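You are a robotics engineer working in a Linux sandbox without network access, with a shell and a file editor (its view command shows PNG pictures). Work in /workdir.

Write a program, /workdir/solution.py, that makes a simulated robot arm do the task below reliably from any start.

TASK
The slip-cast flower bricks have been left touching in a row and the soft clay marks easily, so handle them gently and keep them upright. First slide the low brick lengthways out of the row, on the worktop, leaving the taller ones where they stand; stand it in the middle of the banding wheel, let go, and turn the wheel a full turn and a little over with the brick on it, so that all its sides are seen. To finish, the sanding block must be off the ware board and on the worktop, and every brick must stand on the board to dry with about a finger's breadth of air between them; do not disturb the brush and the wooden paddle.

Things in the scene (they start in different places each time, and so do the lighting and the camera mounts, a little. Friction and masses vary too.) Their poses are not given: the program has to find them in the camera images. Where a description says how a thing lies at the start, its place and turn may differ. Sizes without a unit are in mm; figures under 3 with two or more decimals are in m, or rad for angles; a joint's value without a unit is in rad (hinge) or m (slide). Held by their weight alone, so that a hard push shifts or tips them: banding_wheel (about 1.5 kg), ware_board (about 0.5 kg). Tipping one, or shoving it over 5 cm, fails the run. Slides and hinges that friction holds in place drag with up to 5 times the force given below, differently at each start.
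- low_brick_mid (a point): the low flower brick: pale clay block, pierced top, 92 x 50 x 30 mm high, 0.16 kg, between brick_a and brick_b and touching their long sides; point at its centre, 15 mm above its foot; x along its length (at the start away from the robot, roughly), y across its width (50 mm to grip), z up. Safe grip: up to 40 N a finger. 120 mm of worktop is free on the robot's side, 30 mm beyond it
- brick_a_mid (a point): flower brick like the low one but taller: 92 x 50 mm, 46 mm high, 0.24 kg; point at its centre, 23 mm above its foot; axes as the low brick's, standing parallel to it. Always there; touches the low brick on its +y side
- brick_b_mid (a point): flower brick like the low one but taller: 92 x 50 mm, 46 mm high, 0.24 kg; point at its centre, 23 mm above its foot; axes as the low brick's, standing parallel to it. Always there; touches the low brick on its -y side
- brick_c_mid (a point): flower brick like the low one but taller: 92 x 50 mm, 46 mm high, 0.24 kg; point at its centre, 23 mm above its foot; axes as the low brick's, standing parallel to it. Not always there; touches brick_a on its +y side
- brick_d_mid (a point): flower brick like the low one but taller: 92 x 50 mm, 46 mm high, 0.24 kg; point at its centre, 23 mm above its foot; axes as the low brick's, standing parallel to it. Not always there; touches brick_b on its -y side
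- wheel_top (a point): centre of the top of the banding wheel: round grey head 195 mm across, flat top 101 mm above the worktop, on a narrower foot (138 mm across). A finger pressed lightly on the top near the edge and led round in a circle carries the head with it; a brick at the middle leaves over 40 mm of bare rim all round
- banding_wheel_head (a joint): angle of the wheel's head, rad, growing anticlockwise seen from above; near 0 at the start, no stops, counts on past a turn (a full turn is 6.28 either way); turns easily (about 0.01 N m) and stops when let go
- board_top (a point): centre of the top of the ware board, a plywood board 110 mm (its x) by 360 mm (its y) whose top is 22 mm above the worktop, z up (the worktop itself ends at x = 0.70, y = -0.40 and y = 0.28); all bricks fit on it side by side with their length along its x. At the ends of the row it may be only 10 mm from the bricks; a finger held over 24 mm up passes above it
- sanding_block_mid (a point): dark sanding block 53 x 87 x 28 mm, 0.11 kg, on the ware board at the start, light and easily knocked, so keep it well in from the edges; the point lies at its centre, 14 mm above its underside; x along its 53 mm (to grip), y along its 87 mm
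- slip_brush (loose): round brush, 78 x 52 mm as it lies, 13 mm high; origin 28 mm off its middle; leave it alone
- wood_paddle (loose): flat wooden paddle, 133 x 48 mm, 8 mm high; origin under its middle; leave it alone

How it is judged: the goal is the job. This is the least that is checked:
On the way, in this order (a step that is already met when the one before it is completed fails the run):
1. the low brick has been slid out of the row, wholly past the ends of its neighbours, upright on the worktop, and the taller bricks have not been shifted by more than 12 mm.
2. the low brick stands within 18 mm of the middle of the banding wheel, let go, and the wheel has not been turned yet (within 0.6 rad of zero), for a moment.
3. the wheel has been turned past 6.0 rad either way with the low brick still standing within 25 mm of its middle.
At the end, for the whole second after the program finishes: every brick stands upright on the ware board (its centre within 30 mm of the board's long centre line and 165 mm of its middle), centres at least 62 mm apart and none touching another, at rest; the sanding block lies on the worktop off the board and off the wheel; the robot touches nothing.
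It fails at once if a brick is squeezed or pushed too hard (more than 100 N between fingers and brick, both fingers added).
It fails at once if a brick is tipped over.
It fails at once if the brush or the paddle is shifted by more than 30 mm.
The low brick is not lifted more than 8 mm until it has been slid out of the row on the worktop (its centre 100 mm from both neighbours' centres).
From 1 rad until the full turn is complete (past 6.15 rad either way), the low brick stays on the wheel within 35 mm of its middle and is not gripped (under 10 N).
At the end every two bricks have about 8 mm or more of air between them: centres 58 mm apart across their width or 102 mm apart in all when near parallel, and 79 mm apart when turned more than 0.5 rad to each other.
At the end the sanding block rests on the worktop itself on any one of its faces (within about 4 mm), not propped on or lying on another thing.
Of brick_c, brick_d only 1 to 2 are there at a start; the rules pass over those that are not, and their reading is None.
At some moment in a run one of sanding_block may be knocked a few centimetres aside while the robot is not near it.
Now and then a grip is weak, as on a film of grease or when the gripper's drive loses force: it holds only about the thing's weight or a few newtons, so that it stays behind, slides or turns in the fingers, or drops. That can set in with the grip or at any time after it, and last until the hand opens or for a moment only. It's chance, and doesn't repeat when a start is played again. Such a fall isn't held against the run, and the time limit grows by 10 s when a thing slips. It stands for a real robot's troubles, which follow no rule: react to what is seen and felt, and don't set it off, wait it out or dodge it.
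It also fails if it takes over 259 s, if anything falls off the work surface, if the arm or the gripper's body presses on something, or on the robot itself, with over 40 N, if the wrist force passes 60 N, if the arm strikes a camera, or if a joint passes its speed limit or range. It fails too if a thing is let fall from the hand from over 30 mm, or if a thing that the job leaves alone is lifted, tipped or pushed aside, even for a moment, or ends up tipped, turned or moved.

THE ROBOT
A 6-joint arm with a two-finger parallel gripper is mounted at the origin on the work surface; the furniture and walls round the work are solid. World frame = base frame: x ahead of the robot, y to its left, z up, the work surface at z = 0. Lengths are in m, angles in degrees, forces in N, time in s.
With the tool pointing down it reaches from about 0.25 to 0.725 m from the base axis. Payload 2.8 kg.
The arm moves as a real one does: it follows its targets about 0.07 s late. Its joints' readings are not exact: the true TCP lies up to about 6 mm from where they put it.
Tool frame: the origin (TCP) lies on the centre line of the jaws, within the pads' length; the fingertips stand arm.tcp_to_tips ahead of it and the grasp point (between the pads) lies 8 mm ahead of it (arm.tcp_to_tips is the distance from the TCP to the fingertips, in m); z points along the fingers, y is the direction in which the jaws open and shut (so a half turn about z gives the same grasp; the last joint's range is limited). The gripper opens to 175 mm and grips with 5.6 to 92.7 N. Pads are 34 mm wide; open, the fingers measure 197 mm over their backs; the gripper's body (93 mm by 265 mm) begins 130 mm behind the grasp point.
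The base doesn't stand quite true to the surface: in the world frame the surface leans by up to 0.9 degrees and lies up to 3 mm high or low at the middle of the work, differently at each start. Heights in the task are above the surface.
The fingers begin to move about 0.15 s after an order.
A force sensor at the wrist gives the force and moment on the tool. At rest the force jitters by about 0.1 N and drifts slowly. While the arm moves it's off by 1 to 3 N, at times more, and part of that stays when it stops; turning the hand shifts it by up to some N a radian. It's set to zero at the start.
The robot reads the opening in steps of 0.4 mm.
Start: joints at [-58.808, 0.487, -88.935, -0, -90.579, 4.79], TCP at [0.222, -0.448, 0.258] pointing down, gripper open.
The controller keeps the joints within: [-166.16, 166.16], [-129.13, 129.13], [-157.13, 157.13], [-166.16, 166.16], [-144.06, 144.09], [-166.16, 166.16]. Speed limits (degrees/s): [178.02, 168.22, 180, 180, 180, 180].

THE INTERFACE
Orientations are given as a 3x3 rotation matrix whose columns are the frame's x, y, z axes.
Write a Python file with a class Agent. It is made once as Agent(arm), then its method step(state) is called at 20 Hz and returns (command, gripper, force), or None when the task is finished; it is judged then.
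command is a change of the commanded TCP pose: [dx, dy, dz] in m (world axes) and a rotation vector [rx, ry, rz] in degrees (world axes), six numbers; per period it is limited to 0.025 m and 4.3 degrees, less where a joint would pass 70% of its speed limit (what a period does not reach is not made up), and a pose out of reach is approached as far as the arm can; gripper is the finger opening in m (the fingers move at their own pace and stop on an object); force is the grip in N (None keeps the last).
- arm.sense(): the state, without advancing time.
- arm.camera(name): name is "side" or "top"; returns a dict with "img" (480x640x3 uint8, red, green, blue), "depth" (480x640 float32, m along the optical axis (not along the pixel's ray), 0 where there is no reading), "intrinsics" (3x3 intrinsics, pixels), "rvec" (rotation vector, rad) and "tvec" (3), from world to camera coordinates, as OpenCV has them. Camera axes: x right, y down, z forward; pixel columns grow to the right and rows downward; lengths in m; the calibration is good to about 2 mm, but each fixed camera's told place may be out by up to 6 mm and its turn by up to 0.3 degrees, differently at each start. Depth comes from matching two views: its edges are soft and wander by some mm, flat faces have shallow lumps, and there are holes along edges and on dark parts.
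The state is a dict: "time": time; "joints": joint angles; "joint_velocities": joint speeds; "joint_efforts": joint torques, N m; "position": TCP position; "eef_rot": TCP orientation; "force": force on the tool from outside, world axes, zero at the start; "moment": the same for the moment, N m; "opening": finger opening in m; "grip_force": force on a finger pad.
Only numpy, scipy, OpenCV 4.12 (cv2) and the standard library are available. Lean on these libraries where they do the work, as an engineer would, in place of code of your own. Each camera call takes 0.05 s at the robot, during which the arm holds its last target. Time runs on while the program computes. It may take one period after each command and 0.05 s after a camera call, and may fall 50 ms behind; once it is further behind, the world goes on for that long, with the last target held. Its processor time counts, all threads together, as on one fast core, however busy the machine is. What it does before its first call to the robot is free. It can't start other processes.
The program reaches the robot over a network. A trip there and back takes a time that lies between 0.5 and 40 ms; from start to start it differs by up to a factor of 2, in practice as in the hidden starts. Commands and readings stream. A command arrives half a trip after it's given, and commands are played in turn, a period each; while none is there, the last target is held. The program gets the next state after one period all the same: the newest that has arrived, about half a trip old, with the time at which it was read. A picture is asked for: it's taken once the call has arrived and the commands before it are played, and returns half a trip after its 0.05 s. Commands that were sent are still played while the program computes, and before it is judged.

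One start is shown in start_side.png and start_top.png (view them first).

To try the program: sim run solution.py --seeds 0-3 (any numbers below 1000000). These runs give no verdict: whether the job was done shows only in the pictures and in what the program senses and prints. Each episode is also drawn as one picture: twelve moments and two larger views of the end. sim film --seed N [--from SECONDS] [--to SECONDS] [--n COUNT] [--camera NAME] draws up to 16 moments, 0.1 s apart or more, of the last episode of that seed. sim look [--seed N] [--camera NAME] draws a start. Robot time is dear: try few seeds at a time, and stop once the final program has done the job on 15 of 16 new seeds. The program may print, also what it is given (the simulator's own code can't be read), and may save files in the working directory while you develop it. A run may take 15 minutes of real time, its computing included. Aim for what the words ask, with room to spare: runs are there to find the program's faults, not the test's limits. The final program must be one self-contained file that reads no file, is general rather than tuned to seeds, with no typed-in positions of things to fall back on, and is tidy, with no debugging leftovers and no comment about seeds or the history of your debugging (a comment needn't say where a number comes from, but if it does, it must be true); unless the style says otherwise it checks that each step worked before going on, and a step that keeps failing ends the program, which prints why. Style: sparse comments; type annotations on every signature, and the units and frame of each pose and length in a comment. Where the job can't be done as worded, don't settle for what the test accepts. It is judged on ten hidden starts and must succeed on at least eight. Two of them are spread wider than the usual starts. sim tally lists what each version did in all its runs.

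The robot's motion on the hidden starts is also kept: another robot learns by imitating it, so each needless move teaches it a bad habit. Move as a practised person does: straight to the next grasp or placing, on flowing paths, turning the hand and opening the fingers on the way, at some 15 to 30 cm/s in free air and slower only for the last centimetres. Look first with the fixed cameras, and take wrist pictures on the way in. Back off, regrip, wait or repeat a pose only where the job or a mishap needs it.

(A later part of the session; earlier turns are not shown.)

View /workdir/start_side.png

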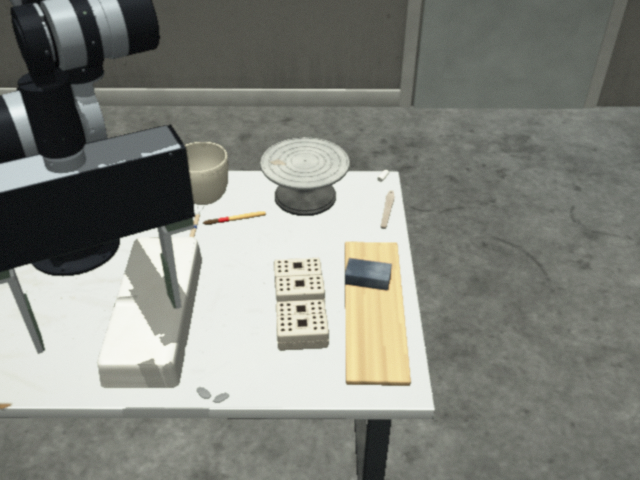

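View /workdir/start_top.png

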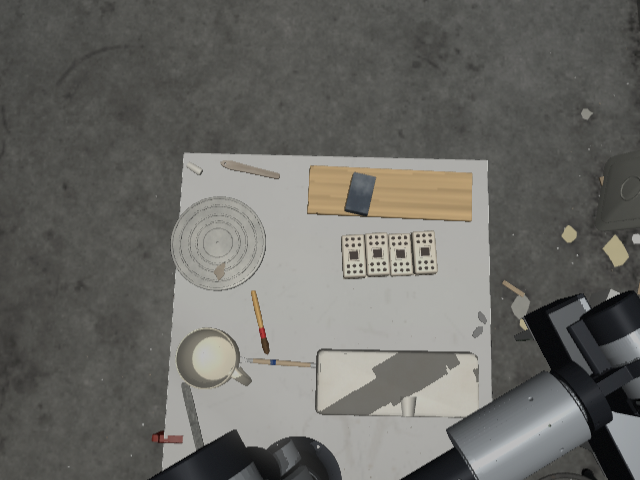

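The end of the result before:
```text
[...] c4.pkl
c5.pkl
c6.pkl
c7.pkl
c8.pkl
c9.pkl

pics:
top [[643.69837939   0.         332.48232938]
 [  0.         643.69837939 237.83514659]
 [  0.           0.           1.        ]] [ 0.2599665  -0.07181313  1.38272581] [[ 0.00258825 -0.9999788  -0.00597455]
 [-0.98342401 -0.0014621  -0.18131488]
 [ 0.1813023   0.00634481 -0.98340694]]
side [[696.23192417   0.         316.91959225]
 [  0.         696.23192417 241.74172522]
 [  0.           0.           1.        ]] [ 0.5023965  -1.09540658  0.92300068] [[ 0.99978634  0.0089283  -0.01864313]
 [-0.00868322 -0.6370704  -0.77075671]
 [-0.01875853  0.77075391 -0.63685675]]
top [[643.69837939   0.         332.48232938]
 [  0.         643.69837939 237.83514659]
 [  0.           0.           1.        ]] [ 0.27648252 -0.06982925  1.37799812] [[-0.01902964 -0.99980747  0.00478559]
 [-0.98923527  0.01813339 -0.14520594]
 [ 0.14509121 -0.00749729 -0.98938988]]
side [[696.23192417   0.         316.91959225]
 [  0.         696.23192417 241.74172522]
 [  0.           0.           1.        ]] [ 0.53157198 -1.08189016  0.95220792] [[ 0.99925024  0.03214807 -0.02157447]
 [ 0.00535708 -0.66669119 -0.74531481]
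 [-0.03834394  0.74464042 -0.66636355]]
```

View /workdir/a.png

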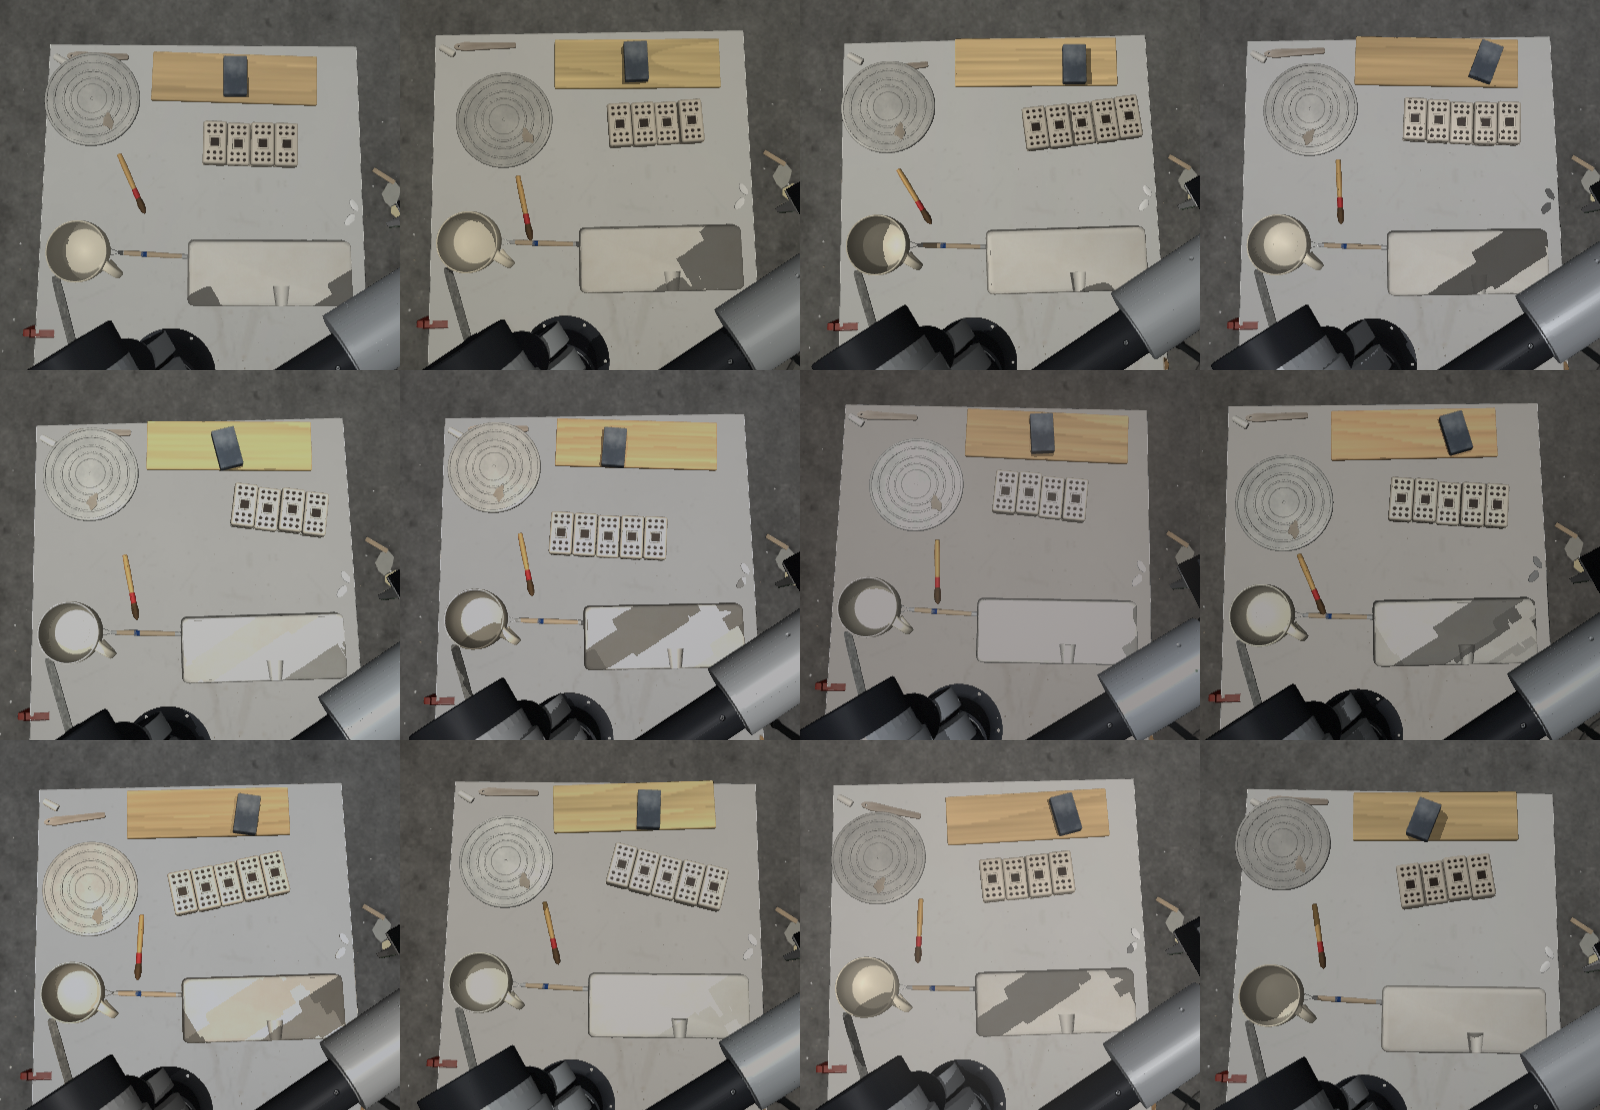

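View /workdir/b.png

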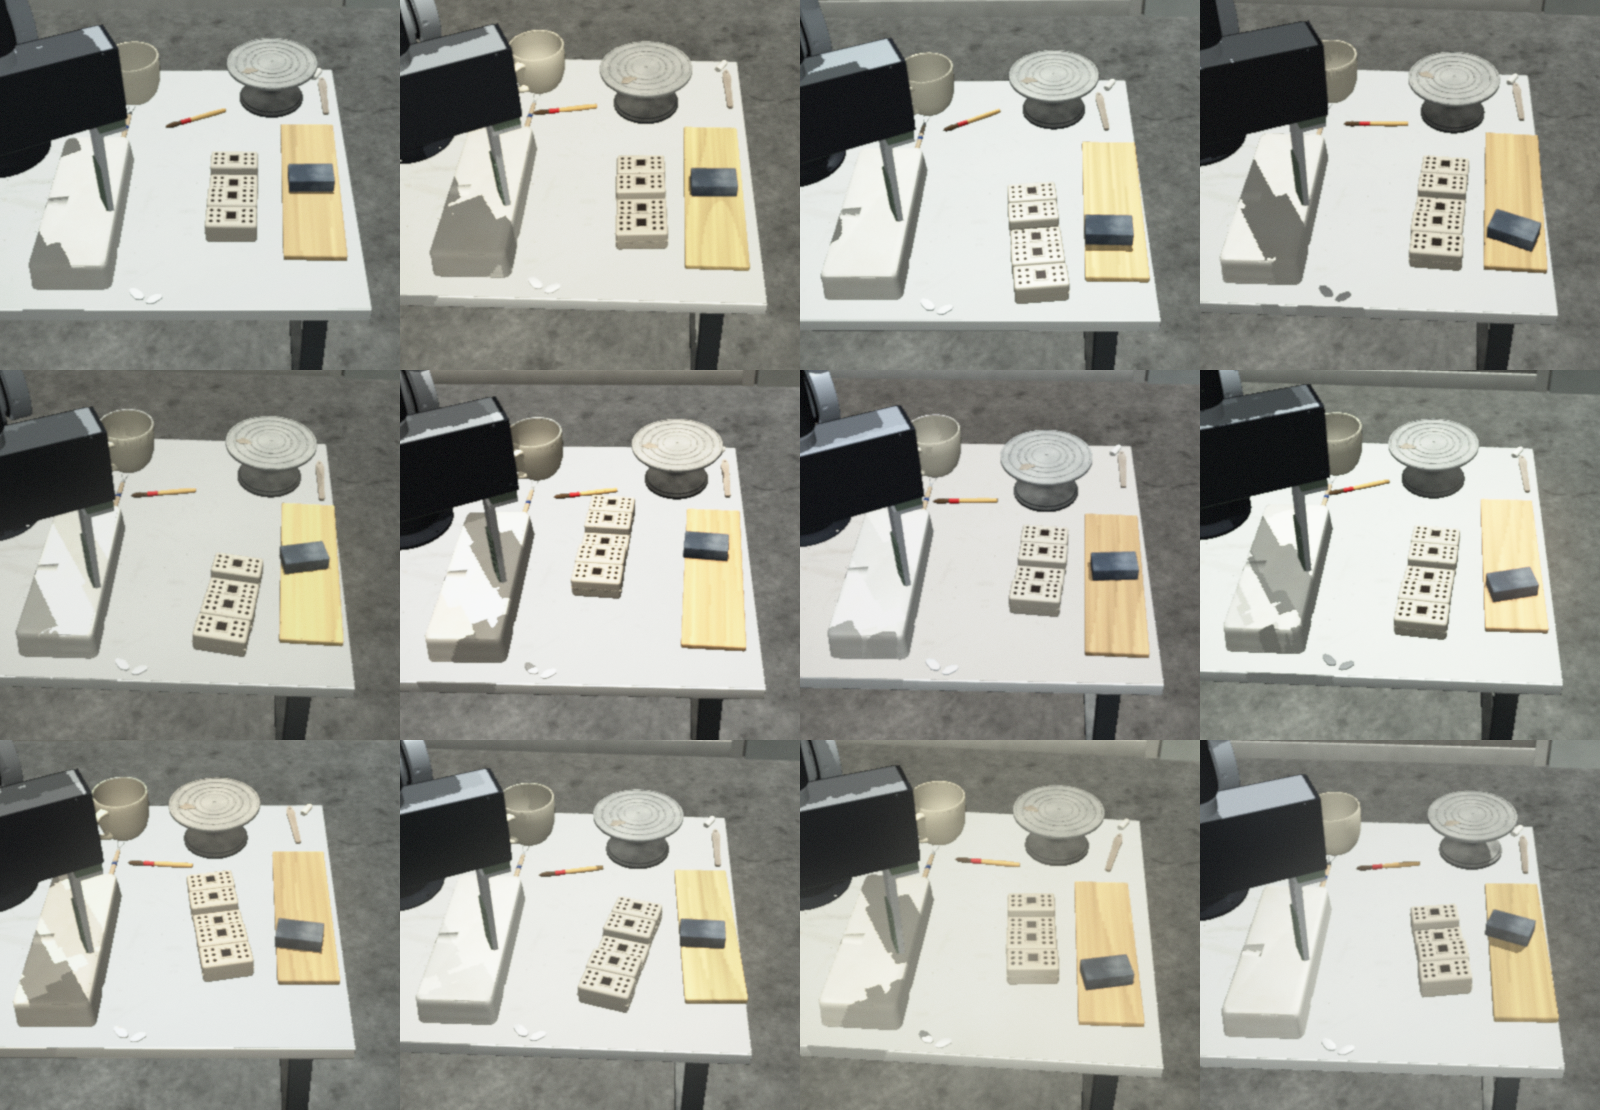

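```bash
cd /workdir; cat > v2.py <<'E'
import pickle,cv2,numpy as np,sys
def cloud(c):
    K=c['intrinsics'];R=cv2.Rodrigues(np.array(c['rvec']))[0];d=c['depth']
    v,u=np.mgrid[:480,:640]
    P=np.stack([(u-K[0,2])/K[0,0]*d,(v-K[1,2])/K[1,1]*d,d],-1)
    return (P-np.ravel(c['tvec']))@R,d>0
if __name__=='__main__':
  rows=[]
  for i in (0,9):
    d=pickle.load(open(f'data/c{i}.pkl','rb'));r=[]
    for n,sl in(('top',np.s_[140:440,150:510]),('side',np.s_[120:420,110:470])):
        P,ok=cloud(d[n])
        h=cv2.applyColorMap(np.clip((P[...,2]+.01)/.12*255,0,255).astype('u1'),cv2.COLORMAP_TURBO);h[~ok]=0
        r.append(cv2.resize(h[sl],None,fx=2.5,fy=2.5,interpolation=0))
    rows.append(np.hstack(r))
    print(np.std((d['top']['depth']-d['top2']['depth'])[290:330,300:450]))
  cv2.imwrite('a.png',np.vstack(rows))
  d=pickle.load(open(f'data/c9.pkl','rb'))
  cv2.imwrite('b.png',cv2.resize(d['top']['img'][140:320,170:490,::-1],None,fx=5,fy=5,interpolation=cv2.INTER_CUBIC))
E
python3 v2.py
```

View /workdir/a.png

View /workdir/b.png

```text
0.11606808
0.12953837
```

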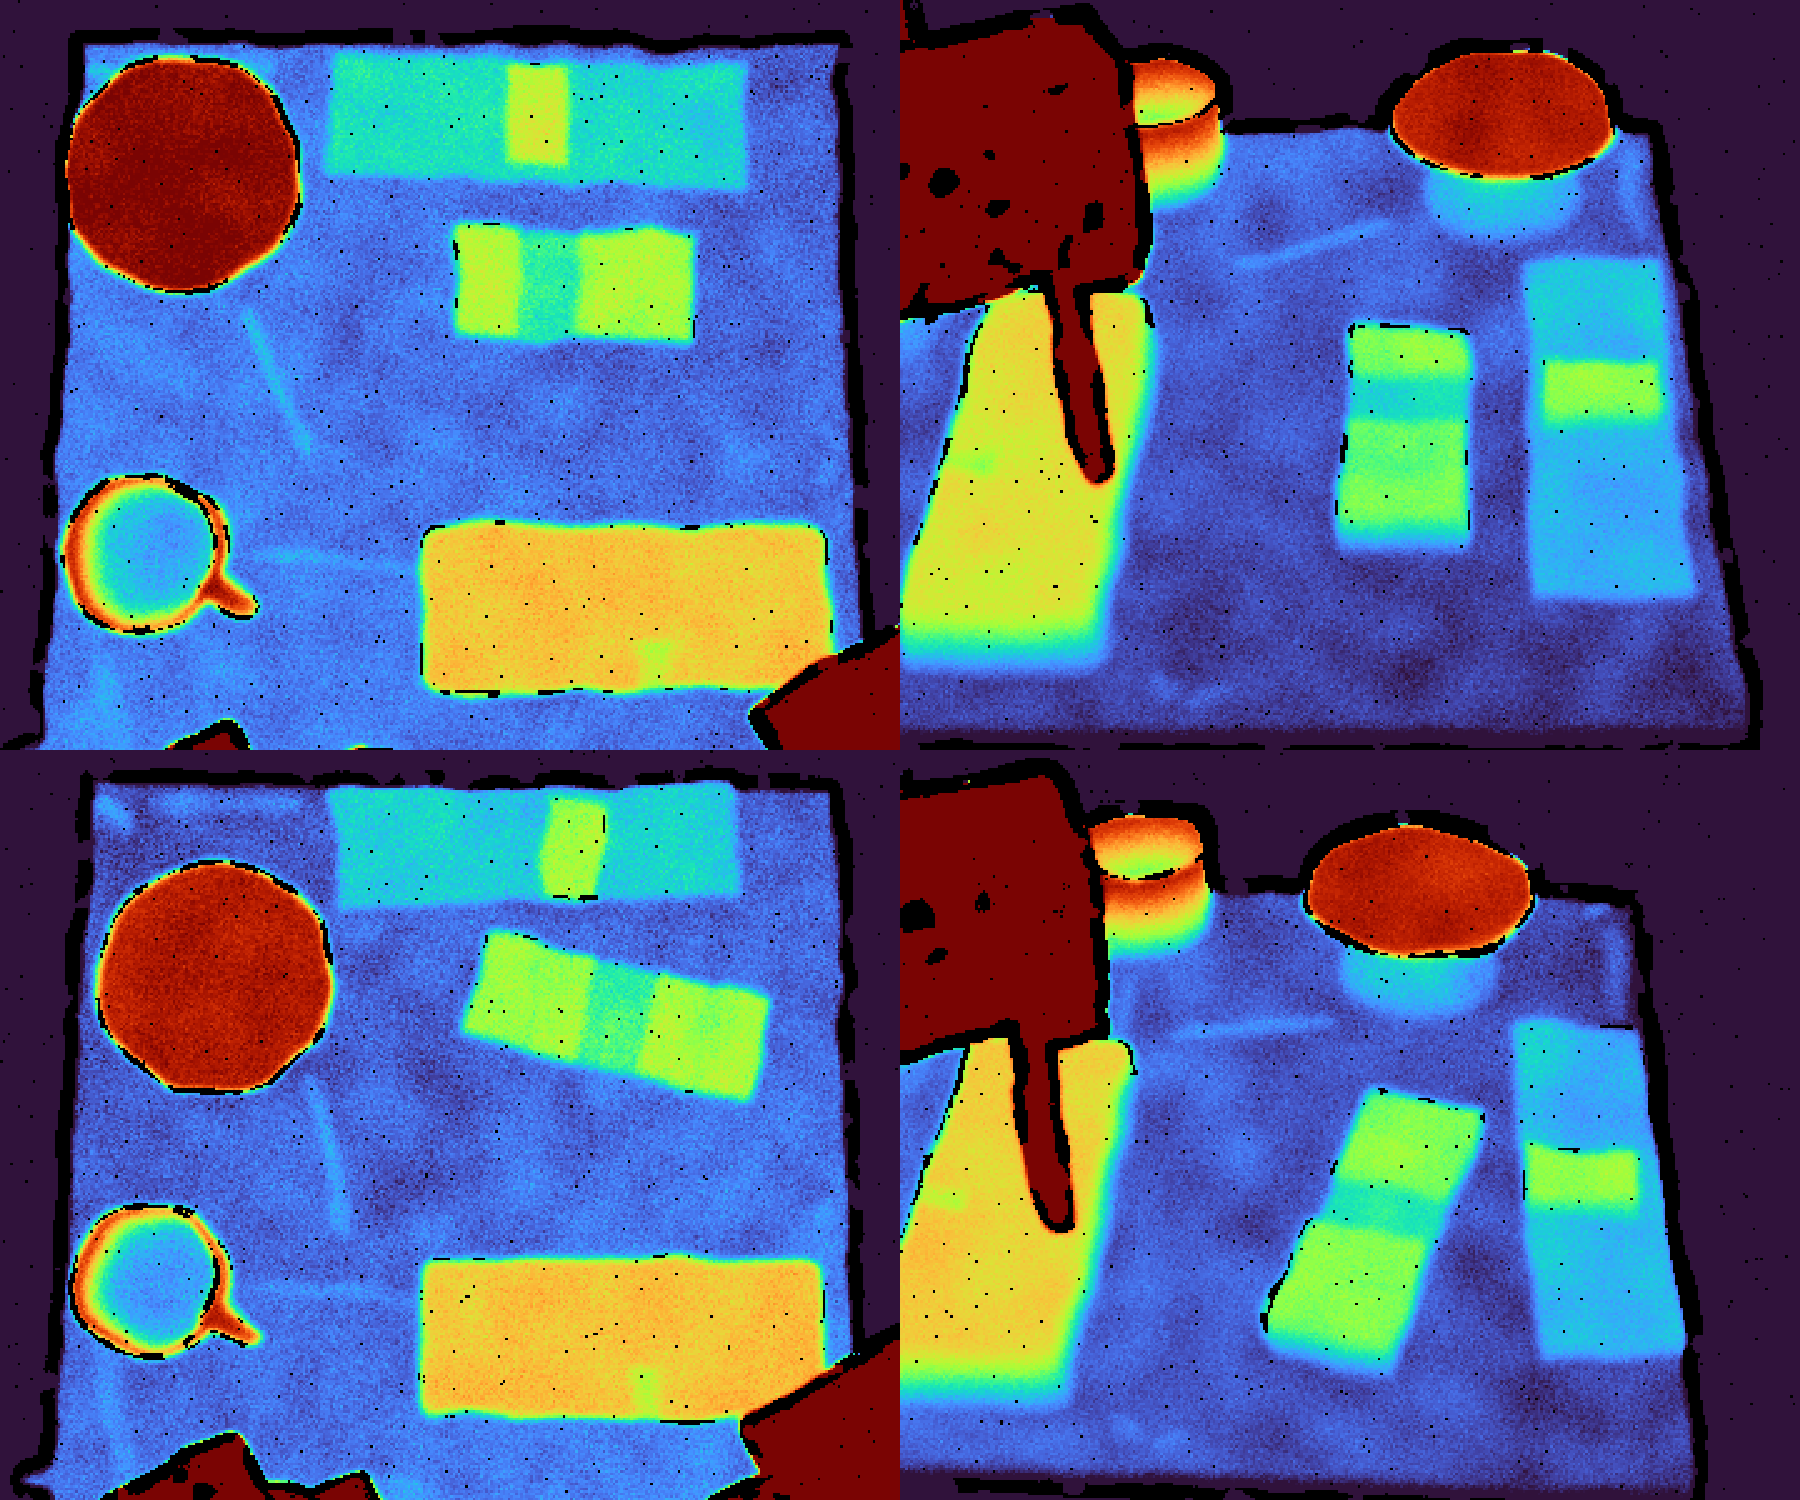

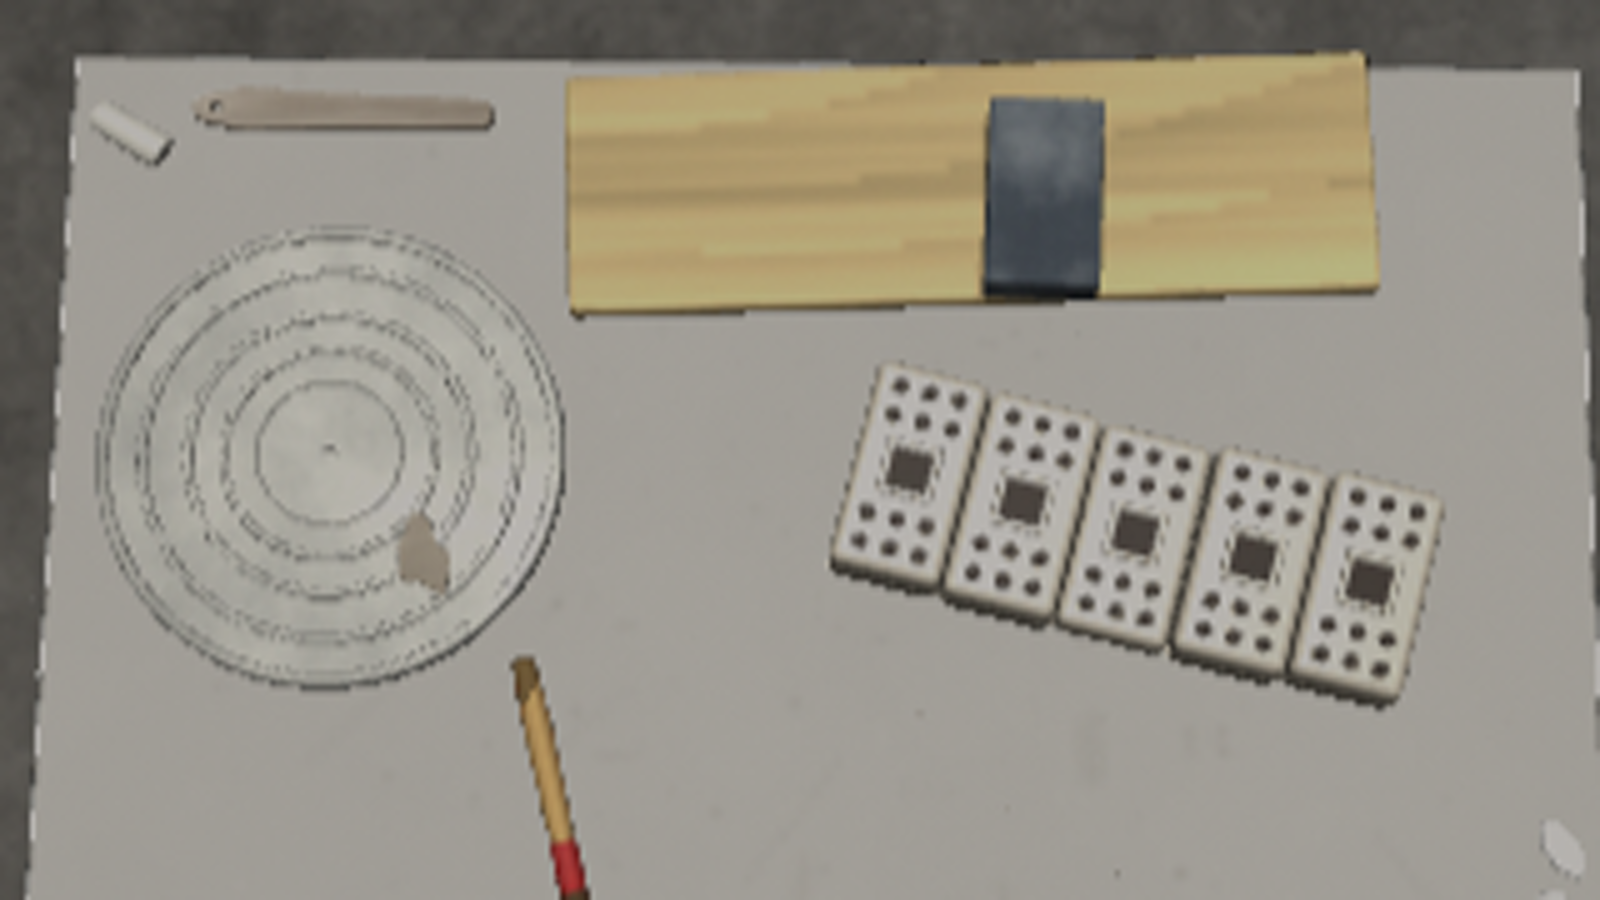

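```bash
cd /workdir; cat > v3.py <<'E'
import pickle,cv2,numpy as np
from v2 import cloud
def plane(P,ok):
    m=ok&(P[...,0]>.1)&(P[...,0]<.68)&(P[...,1]>-.38)&(P[...,1]<.26)&(abs(P[...,2])<.025)
    Q=P[m];A=np.c_[Q[:,:2]-[.45,-.06],np.ones(len(Q))];co=np.array([0,0,np.median(Q[:,2])])
    for t in(.012,.008,.005,.004):
        k=abs(A@co-Q[:,2])<t;co=np.linalg.lstsq(A[k],Q[k,2],rcond=None)[0]
    return co
def ortho(c,co,z,xs,ys,img):
    X,Y=np.meshgrid(xs,ys,indexing='ij');Z=z+co[0]*(X-.45)+co[1]*(Y+.06)+co[2]
    uv=cv2.projectPoints(np.stack([X,Y,Z],-1).reshape(-1,3),np.array(c['rvec']),np.array(c['tvec']),c['intrinsics'],None)[0].reshape(X.shape+(2,)).astype('f4')
    return cv2.remap(img,uv,None,cv2.INTER_CUBIC)
if __name__=='__main__':
  for i in range(12):
    d=pickle.load(open(f'data/c{i}.pkl','rb'));s=''
    for n in('top','side'):
        P,ok=cloud(d[n]);co=plane(P,ok);H=P[...,2]-(co[0]*(P[...,0]-.45)+co[1]*(P[...,1]+.06)+co[2])
        w=ok&(abs(H-.101)<.01)&(P[...,0]>.36)&(P[...,1]>0)
        b=ok&(abs(H-.022)<.006)&(P[...,0]>.59)&(P[...,1]<0.05)
        m=ok&(H>.05)&(H<.1)&(P[...,0]>.1)&(P[...,0]<.33)&(P[...,1]<0.)&(P[...,1]>-.3)
        s+=f'{n} {np.degrees(co[:2]).round(2)} {co[2]*1e3:.1f} wh {np.median(H[w])*1e3:.1f} {P[w].mean(0)[:2].round(3)} bd {P[b].mean(0)[:2].round(3)} mould {np.percentile(P[m][:,0],99):.3f} {np.median(H[m]):.3f}| '
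    print(s)
  d=pickle.load(open(f'data/c0.pkl','rb'));c=d['top'];co=plane(*cloud(c))
  o=ortho(c,co,.046,np.arange(.42,.58,.00025),np.arange(-.31,-.03,.00025),c['img'])
  cv2.imwrite('a.png',o[...,::-1])
E
python3 v3.py
```

View /workdir/a.png

```text
top [-0.19  0.44] 6.8 wh 100.5 [0.555 0.161] bd [ 0.632 -0.127] mould 0.271 0.061| side [-0.3   0.77] 1.2 wh 98.7 [0.55  0.155] bd [ 0.63  -0.152] mould 0.266 0.061| 
top [-0.74  0.24] -2.8 wh 99.9 [0.485 0.119] bd [ 0.63  -0.158] mould 0.265 0.061| side [-0.92 -0.07] -1.5 wh 99.0 [0.492 0.098] bd [ 0.633 -0.202] mould 0.272 0.060| 
top [0.18 0.78] 5.2 wh 100.0 [0.531 0.158] bd [ 0.64  -0.136] mould 0.271 0.061| side [0.4  0.75] 2.2 wh 101.3 [0.53 0.15] bd [ 0.642 -0.162] mould 0.270 0.062| 
top [0.76 0.17] -3.8 wh 100.2 [0.519 0.114] bd [ 0.64  -0.129] mould 0.266 0.062| side [0.88 0.01] -7.6 wh 99.7 [0.524 0.107] bd [ 0.641 -0.15 ] mould 0.272 0.062| 
top [-0.64 -0.06] -0.7 wh 98.8 [0.558 0.141] bd [ 0.634 -0.145] mould 0.260 0.061| side [-0.81 -0.  ] 2.5 wh 100.8 [0.56 0.13] bd [ 0.638 -0.184] mould 0.266 0.061| 
top [-0.13  0.77] 4.2 wh 99.7 [0.557 0.145] bd [ 0.633 -0.159] mould 0.265 0.061| side [-0.05  0.92] 2.6 wh 101.2 [0.554 0.135] bd [ 0.634 -0.189] mould 0.269 0.062| 
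top [-0.51  0.12] 2.4 wh 99.3 [0.499 0.093] bd [ 0.637 -0.178] mould 0.268 0.062| side [-0.31  0.2 ] 3.7 wh 98.6 [0.506 0.088] bd [ 0.638 -0.208] mould 0.275 0.063| 
top [0.77 0.76] 4.7 wh 99.8 [0.466 0.139] bd [ 0.635 -0.111] mould 0.268 0.061| side [0.49 0.77] 3.6 wh 99.3 [0.46  0.126] bd [ 0.633 -0.143] mould 0.265 0.062| 
top [-0.37  0.04] 3.0 wh 99.5 [0.453 0.144] bd [ 0.636 -0.103] mould 0.266 0.062| side [-0.55 -0.15] -0.7 wh 99.3 [0.456 0.13 ] bd [ 0.639 -0.128] mould 0.271 0.060| 
top [-0.53 -0.36] 4.6 wh 99.1 [0.501 0.14 ] bd [ 0.641 -0.12 ] mould 0.273 0.060| side [-0.77  0.02] 0.9 wh 99.9 [0.487 0.132] bd [ 0.636 -0.162] mould 0.265 0.060| 
top [-0.42  0.69] -2.4 wh 99.3 [0.51 0.16] bd [ 0.628 -0.141] mould 0.267 0.061| side [-0.75  0.55] 4.2 wh 100.1 [0.508 0.158] bd [ 0.626 -0.166] mould 0.270 0.061| 
top [ 0.06 -0.34] -7.1 wh 99.5 [0.541 0.173] bd [ 0.634 -0.15 ] mould 0.259 0.062| side [ 0.38 -0.02] 2.3 wh 99.0 [0.55  0.163] bd [ 0.64  -0.182] mould 0.269 0.061|
```

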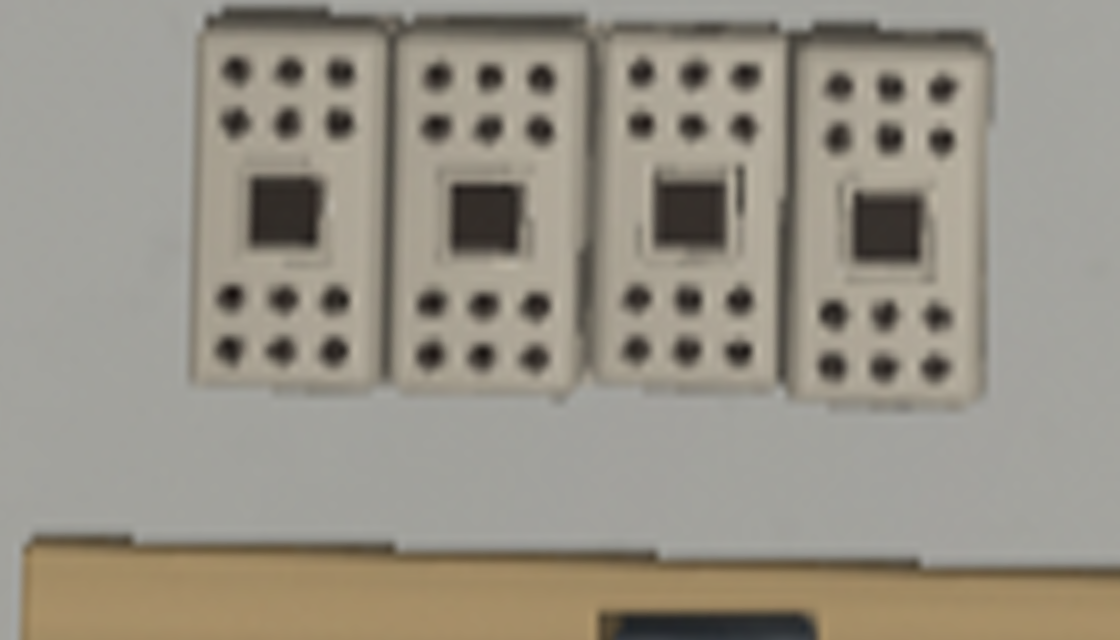

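```bash
cd /workdir; cat > probe.py <<'E'
import numpy as np, pickle
from scipy.spatial.transform import Rotation as Ro
np.set_printoptions(precision=4,suppress=True,linewidth=200)
def Rz(a): 
    a=np.radians(a);return np.array([[np.cos(a),np.sin(a),0],[np.sin(a),-np.cos(a),0],[0,0,-1]])
class Agent:
    def __init__(s, arm):
        s.arm=arm;s.st=arm.sense();s.p=s.st['position'].copy();s.R=s.st['eef_rot'].copy();s.g=.175;s.gen=s.run();s.D=[]
    def step(s,st):
        s.st=st;return next(s.gen,None)
    def go(s,p,a,T,w=6):
        p0=s.p.copy();rv=Ro.from_matrix(Rz(a)@s.R.T).as_rotvec(degrees=True);n=int(T*20);u0=0
        for i in range(1,n+1):
            t=i/n;u=t**3*(10-15*t+6*t*t);yield np.r_[(np.array(p)-p0)*(u-u0),rv*(u-u0)],s.g,20;u0=u
        s.p=np.array(p);s.R=Rz(a)
        for i in range(w):
            yield np.zeros(6),s.g,20
        print('at',s.p,s.st['position']-s.p,s.st['joints'].round(1),s.st['force'].round(1))
    def snap(s):
        t=s.st['time']
        d={n:s.arm.camera(n) for n in("top","side")};d['state']=s.arm.sense();s.D.append(d);print('snap',d['state']['time']-t)
    def run(s):
        s.snap();s.g=.115
        yield from s.go([.497,-.137,.09],-90,2.5);s.snap()
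        yield from s.go([.497,-.137,.22],-90,1);s.g=0
        for i in range(30):
            yield np.zeros(6),s.g,20
            print(round(s.st['time'],3),round(s.st['opening'],4),round(s.st['grip_force'],1),end='; ')
        yield from s.go([.555,.235,.15],-90,2.5);s.snap()
        yield from s.go([.555,.235,.135],-90,.5)
        for i in range(200):
            yield np.array([0,0,-.0003,0,0,0]),s.g,20
            s.p[2]-=.0003
            if s.st['force'][2]>1 or i%10==0:print(s.p[2].round(4),s.st['position'][2].round(5),s.st['force'].round(1))
            if s.st['force'][2]>10:break
        for i in range(8):
            yield np.zeros(6),s.g,20
            print(s.p[2].round(4),s.st['position'][2].round(5),s.st['force'].round(1))
        s.snap()
        yield from s.go([.555,.235,.16],-90,.5)
        yield from s.go([.6,-.3,.12],-90,3)
        yield from s.go([.64,-.33,.10],-90,1)
        yield from s.go([.645,-.36,.06],-90,1)
        yield from s.go([.68,-.39,.06],-90,1)
        pickle.dump(s.D,open('probe.pkl','wb'))
E
sim run probe.py --seeds 0; python3 -c "
import pickle,cv2,numpy as np
D=pickle.load(open('probe.pkl','rb'))
cv2.imwrite('a.png',np.vstack([np.hstack([cv2.resize(D[i][n]['img'][sl][...,::-1],None,fx=2.2,fy=2.2,interpolation=2) for n,sl in (('top',np.s_[100:460,130:530]),('side',np.s_[0:360,100:500]))]) for i in (1,3)]))"
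```

View /workdir/a.png

```text
seed 0: ran (21.93 s)
  peaks (forces smoothed over 0.04 s; joint_speed as a share of its limit): {'wrist_N': 13.41, 'joint_speed': 0.32}
  printed:
    snap 0.1417
    at [ 0.497 -0.137  0.09 ] [ 0.0001 -0.0004  0.0008] [ -10.8    7.3 -101.4   -0.1  -71.3   79.3] [ 1.  -0.2 -0.1]
    snap 0.1583000000000001
    at [ 0.497 -0.137  0.22 ] [ 0.0004 -0.0003  0.0004] [-10.7   3.2 -90.4  -0.1 -86.3  79.3] [ 0.6 -0.1  0. ]
    4.45 0.115 0.0; 4.5 0.115 0.0; 4.55 0.115 0.0; 4.6 0.1131 0.0; 4.65 0.1047 0.0; 4.7 0.0936 0.0; 4.75 0.0814 0.0; 4.8 0.0691 0.0; 4.85 0.0565 0.0; 4.9 0.0439 0.0; 4.95 0.0309 0.0; 5.0 0.0183 0.0; 5.05 0.0073 0.0; 5.1 0.0027 0.0; 5.15 0.0008 0.0; 5.2 0.0004 0.0; 5.25 0.0004 0.0; 5.3 0.0004 0.0; 5.35 0.0004 0.0; 5.4 0.0004 0.0; 5.45 0.0004 0.0; 5.5 0.0004 0.0; 5.55 0.0004 0.0; 5.6 0.0004 0.0; 5.65 0.0004 0.0; 5.7 0.0004 0.0; 5.75 0.0004 0.0; 5.8 0.0004 0.0; 5.85 0.0004 0.0; 5.9 0.0004 0.0; at [0.555 0.235 0.15 ] [ 0.0002 -0.0006  0.0008] [ 26.9  18.8 -80.9  -0.1 -80.4 116.9] [ 0.7 -0.3  0.1]
    snap 0.15000000000000036
    at [0.555 0.235 0.135] [ 0.0001 -0.0003  0.0002] [ 26.9  19.3 -82.1  -0.1 -78.7 116.9] [ 0.7 -0.4  0. ]
    0.1347 0.13518 [ 0.7 -0.3 -0. ]
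    0.1317 0.13332 [ 0.7 -0.3  0.1]
    0.1287 0.12981 [ 1.1 -0.3  0.2]
    0.1257 0.12678 [ 0.6 -0.1 -0.1]
    0.1227 0.12378 [ 0.6 -0.4 -0.1]
    0.1215 0.12267 [ 0.4 -0.5  4.5]
    0.1212 0.12266 [ 0.4 -1.6  4.8]
    0.1209 0.12263 [ 0.1 -2.2  8.1]
    0.1206 0.12261 [-0.3 -3.  10.2]
    0.1206 0.12258 [-0.4 -3.7 12.1]
    0.1206 0.12258 [-0.3 -3.8 12.8]
    0.1206 0.12258 [-0.2 -3.8 12.9]
    0.1206 0.12258 [-0.2 -3.7 12.8]
    0.1206 0.12258 [-0.5 -3.7 12.6]
    0.1206 0.12257 [-0.2 -3.9 12.7]
    0.1206 0.12258 [-0.4 -3.8 12.9]
    0.1206 0.12258 [-0.4 -3.9 12.8]
    snap 0.15830000000000055
    at [0.555 0.235 0.16 ] [0.0008 0.     0.0016] [ 26.9  18.5 -80.   -0.1 -81.4 116.9] [ 0.6 -0.5 -0.1]
    at [ 0.6  -0.3   0.12] [ 0.0002 -0.      0.0008] [-23.   31.  -68.5  -0.1 -80.5  67. ] [ 0.8 -0.1  0.2]
    at [ 0.64 -0.33  0.1 ] [-0.0001 -0.0004 -0.0001] [-23.9  40.6 -57.3  -0.1 -82.1  66.1] [ 0.5 -0.1  0.3]
    at [ 0.645 -0.36   0.06 ] [-0.     -0.0003  0.0003] [-25.9  45.4 -54.8  -0.1 -79.8  64.1] [ 0.9 -0.3  0. ]
    at [ 0.68 -0.39  0.06] [ 0.0003 -0.0002 -0.0001] [-26.8  55.4 -39.3  -0.1 -85.3  63.2] [ 0.8 -0.3 -0. ]
seed 0 drawn, picture: /workdir/pics/film_13_0.png
1 run
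```

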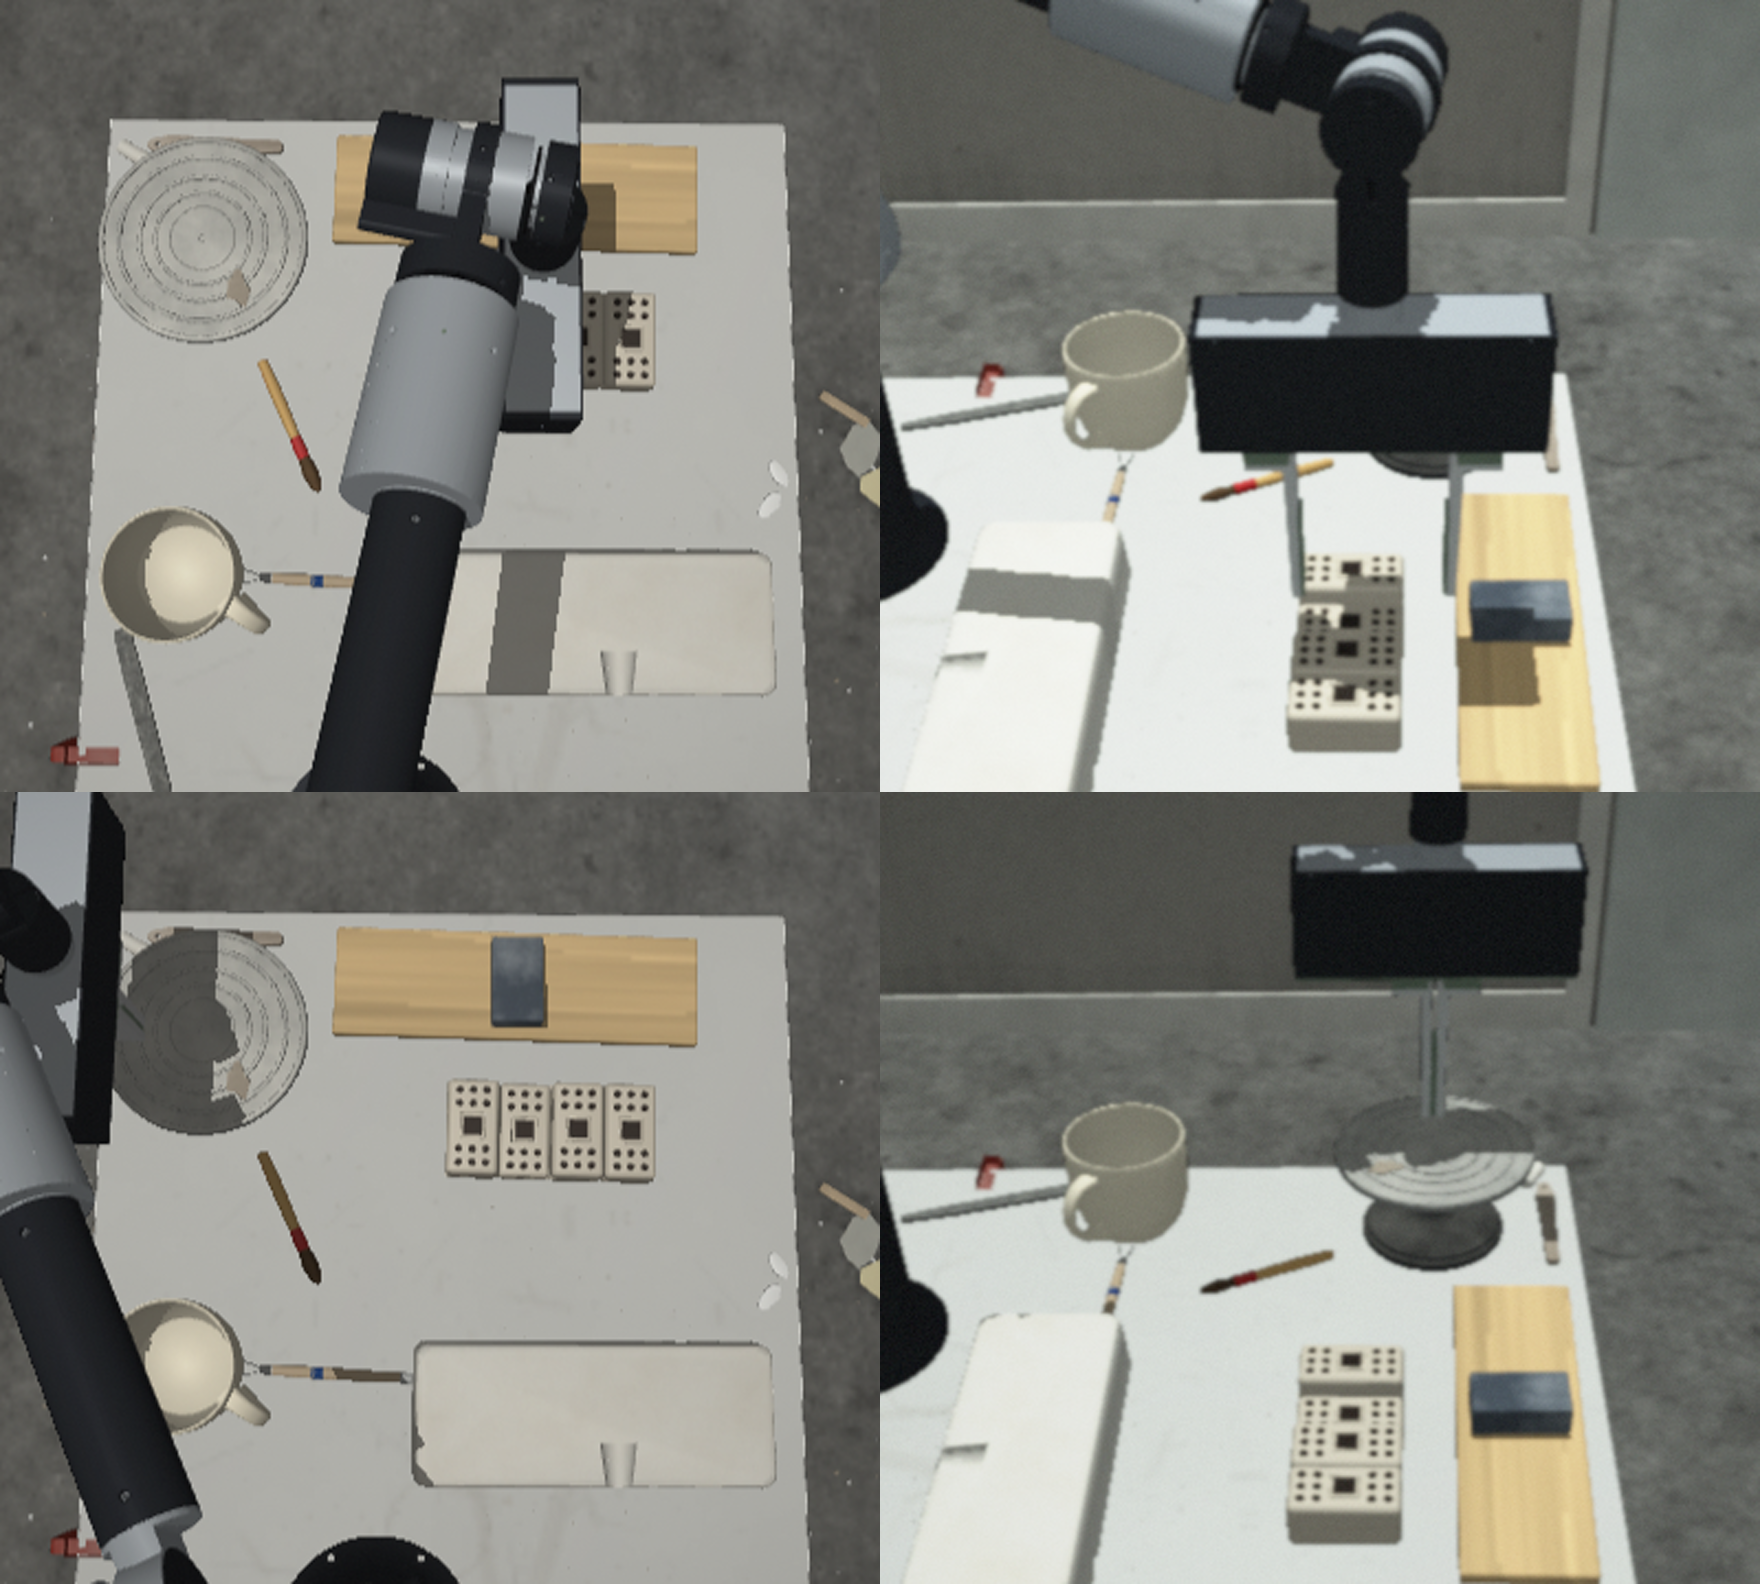

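```bash
cd /workdir; cat > v4.py <<'E'
import pickle,cv2,numpy as np
from v2 import cloud
D=pickle.load(open('probe.pkl','rb'));d=D[1];st=d['state'];R=st['eef_rot'];p=st['position']
out=[]
for n in('top','side'):
    P,ok=cloud(d[n]);Q=(P[ok]-p)@R
    m=(abs(Q[:,0])<.025)&(abs(Q[:,1])>.07)&(abs(Q[:,1])<.12)&(Q[:,2]<-.1)&(Q[:,2]>-.26);print(n,'top z',np.percentile(Q[m,2],[10,50,90]))
    m=(abs(Q[:,0])<.07)&(abs(Q[:,1])<.12)&(Q[:,2]<-.14)&(Q[:,2]>-.2)
    if m.any():print(n,'face x',np.percentile(Q[m,0],[10,50,90]))
def patch(c,o,a,b,na,nb):
    A,B=np.meshgrid(na,nb,indexing='ij');Q=np.array(o)+A[...,None]*a+B[...,None]*b
    uv=cv2.projectPoints((Q@R.T+p).reshape(-1,3),np.array(c['rvec']),np.array(c['tvec']),c['intrinsics'],None)[0].reshape(A.shape+(2,)).astype('f4')
    im=cv2.remap(c['img'],uv,None,cv2.INTER_CUBIC)[...,::-1];im=(255*(im/255.)**.6).astype('u1').copy()
    for i,v in enumerate(na):
        if abs(v*50-round(v*50))<.005: im[i,::6]=(0,0,255);cv2.putText(im,str(round(v*1000)),(0,i),0,.45,(0,255,255))
    for i,v in enumerate(nb):
        if abs(v*50-round(v*50))<.005: im[::6,i]=(0,0,255);cv2.putText(im,str(round(v*1000)),(i,12),0,.45,(0,255,255))
    return im
import sys
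e=np.eye(3);ys=np.arange(-.16,.16,.00025)
cv2.imwrite('a.png',np.vstack([patch(d['top'],[0,0,-.232],e[0],e[1],np.arange(-.06,.06,.00025),ys),patch(d['side'],[.034,0,0],e[2],e[1],np.arange(-.3,.04,.00025),ys)]))
E
python3 v4.py
```

View /workdir/a.png

```text
top top z [-0.25208191 -0.24897116 -0.2458795 ]
top face x [-0.02928805  0.03359914  0.03541498]
side top z [-0.24331459 -0.22803943 -0.1378508 ]
side face x [0.02188462 0.02497806 0.02807256]
```

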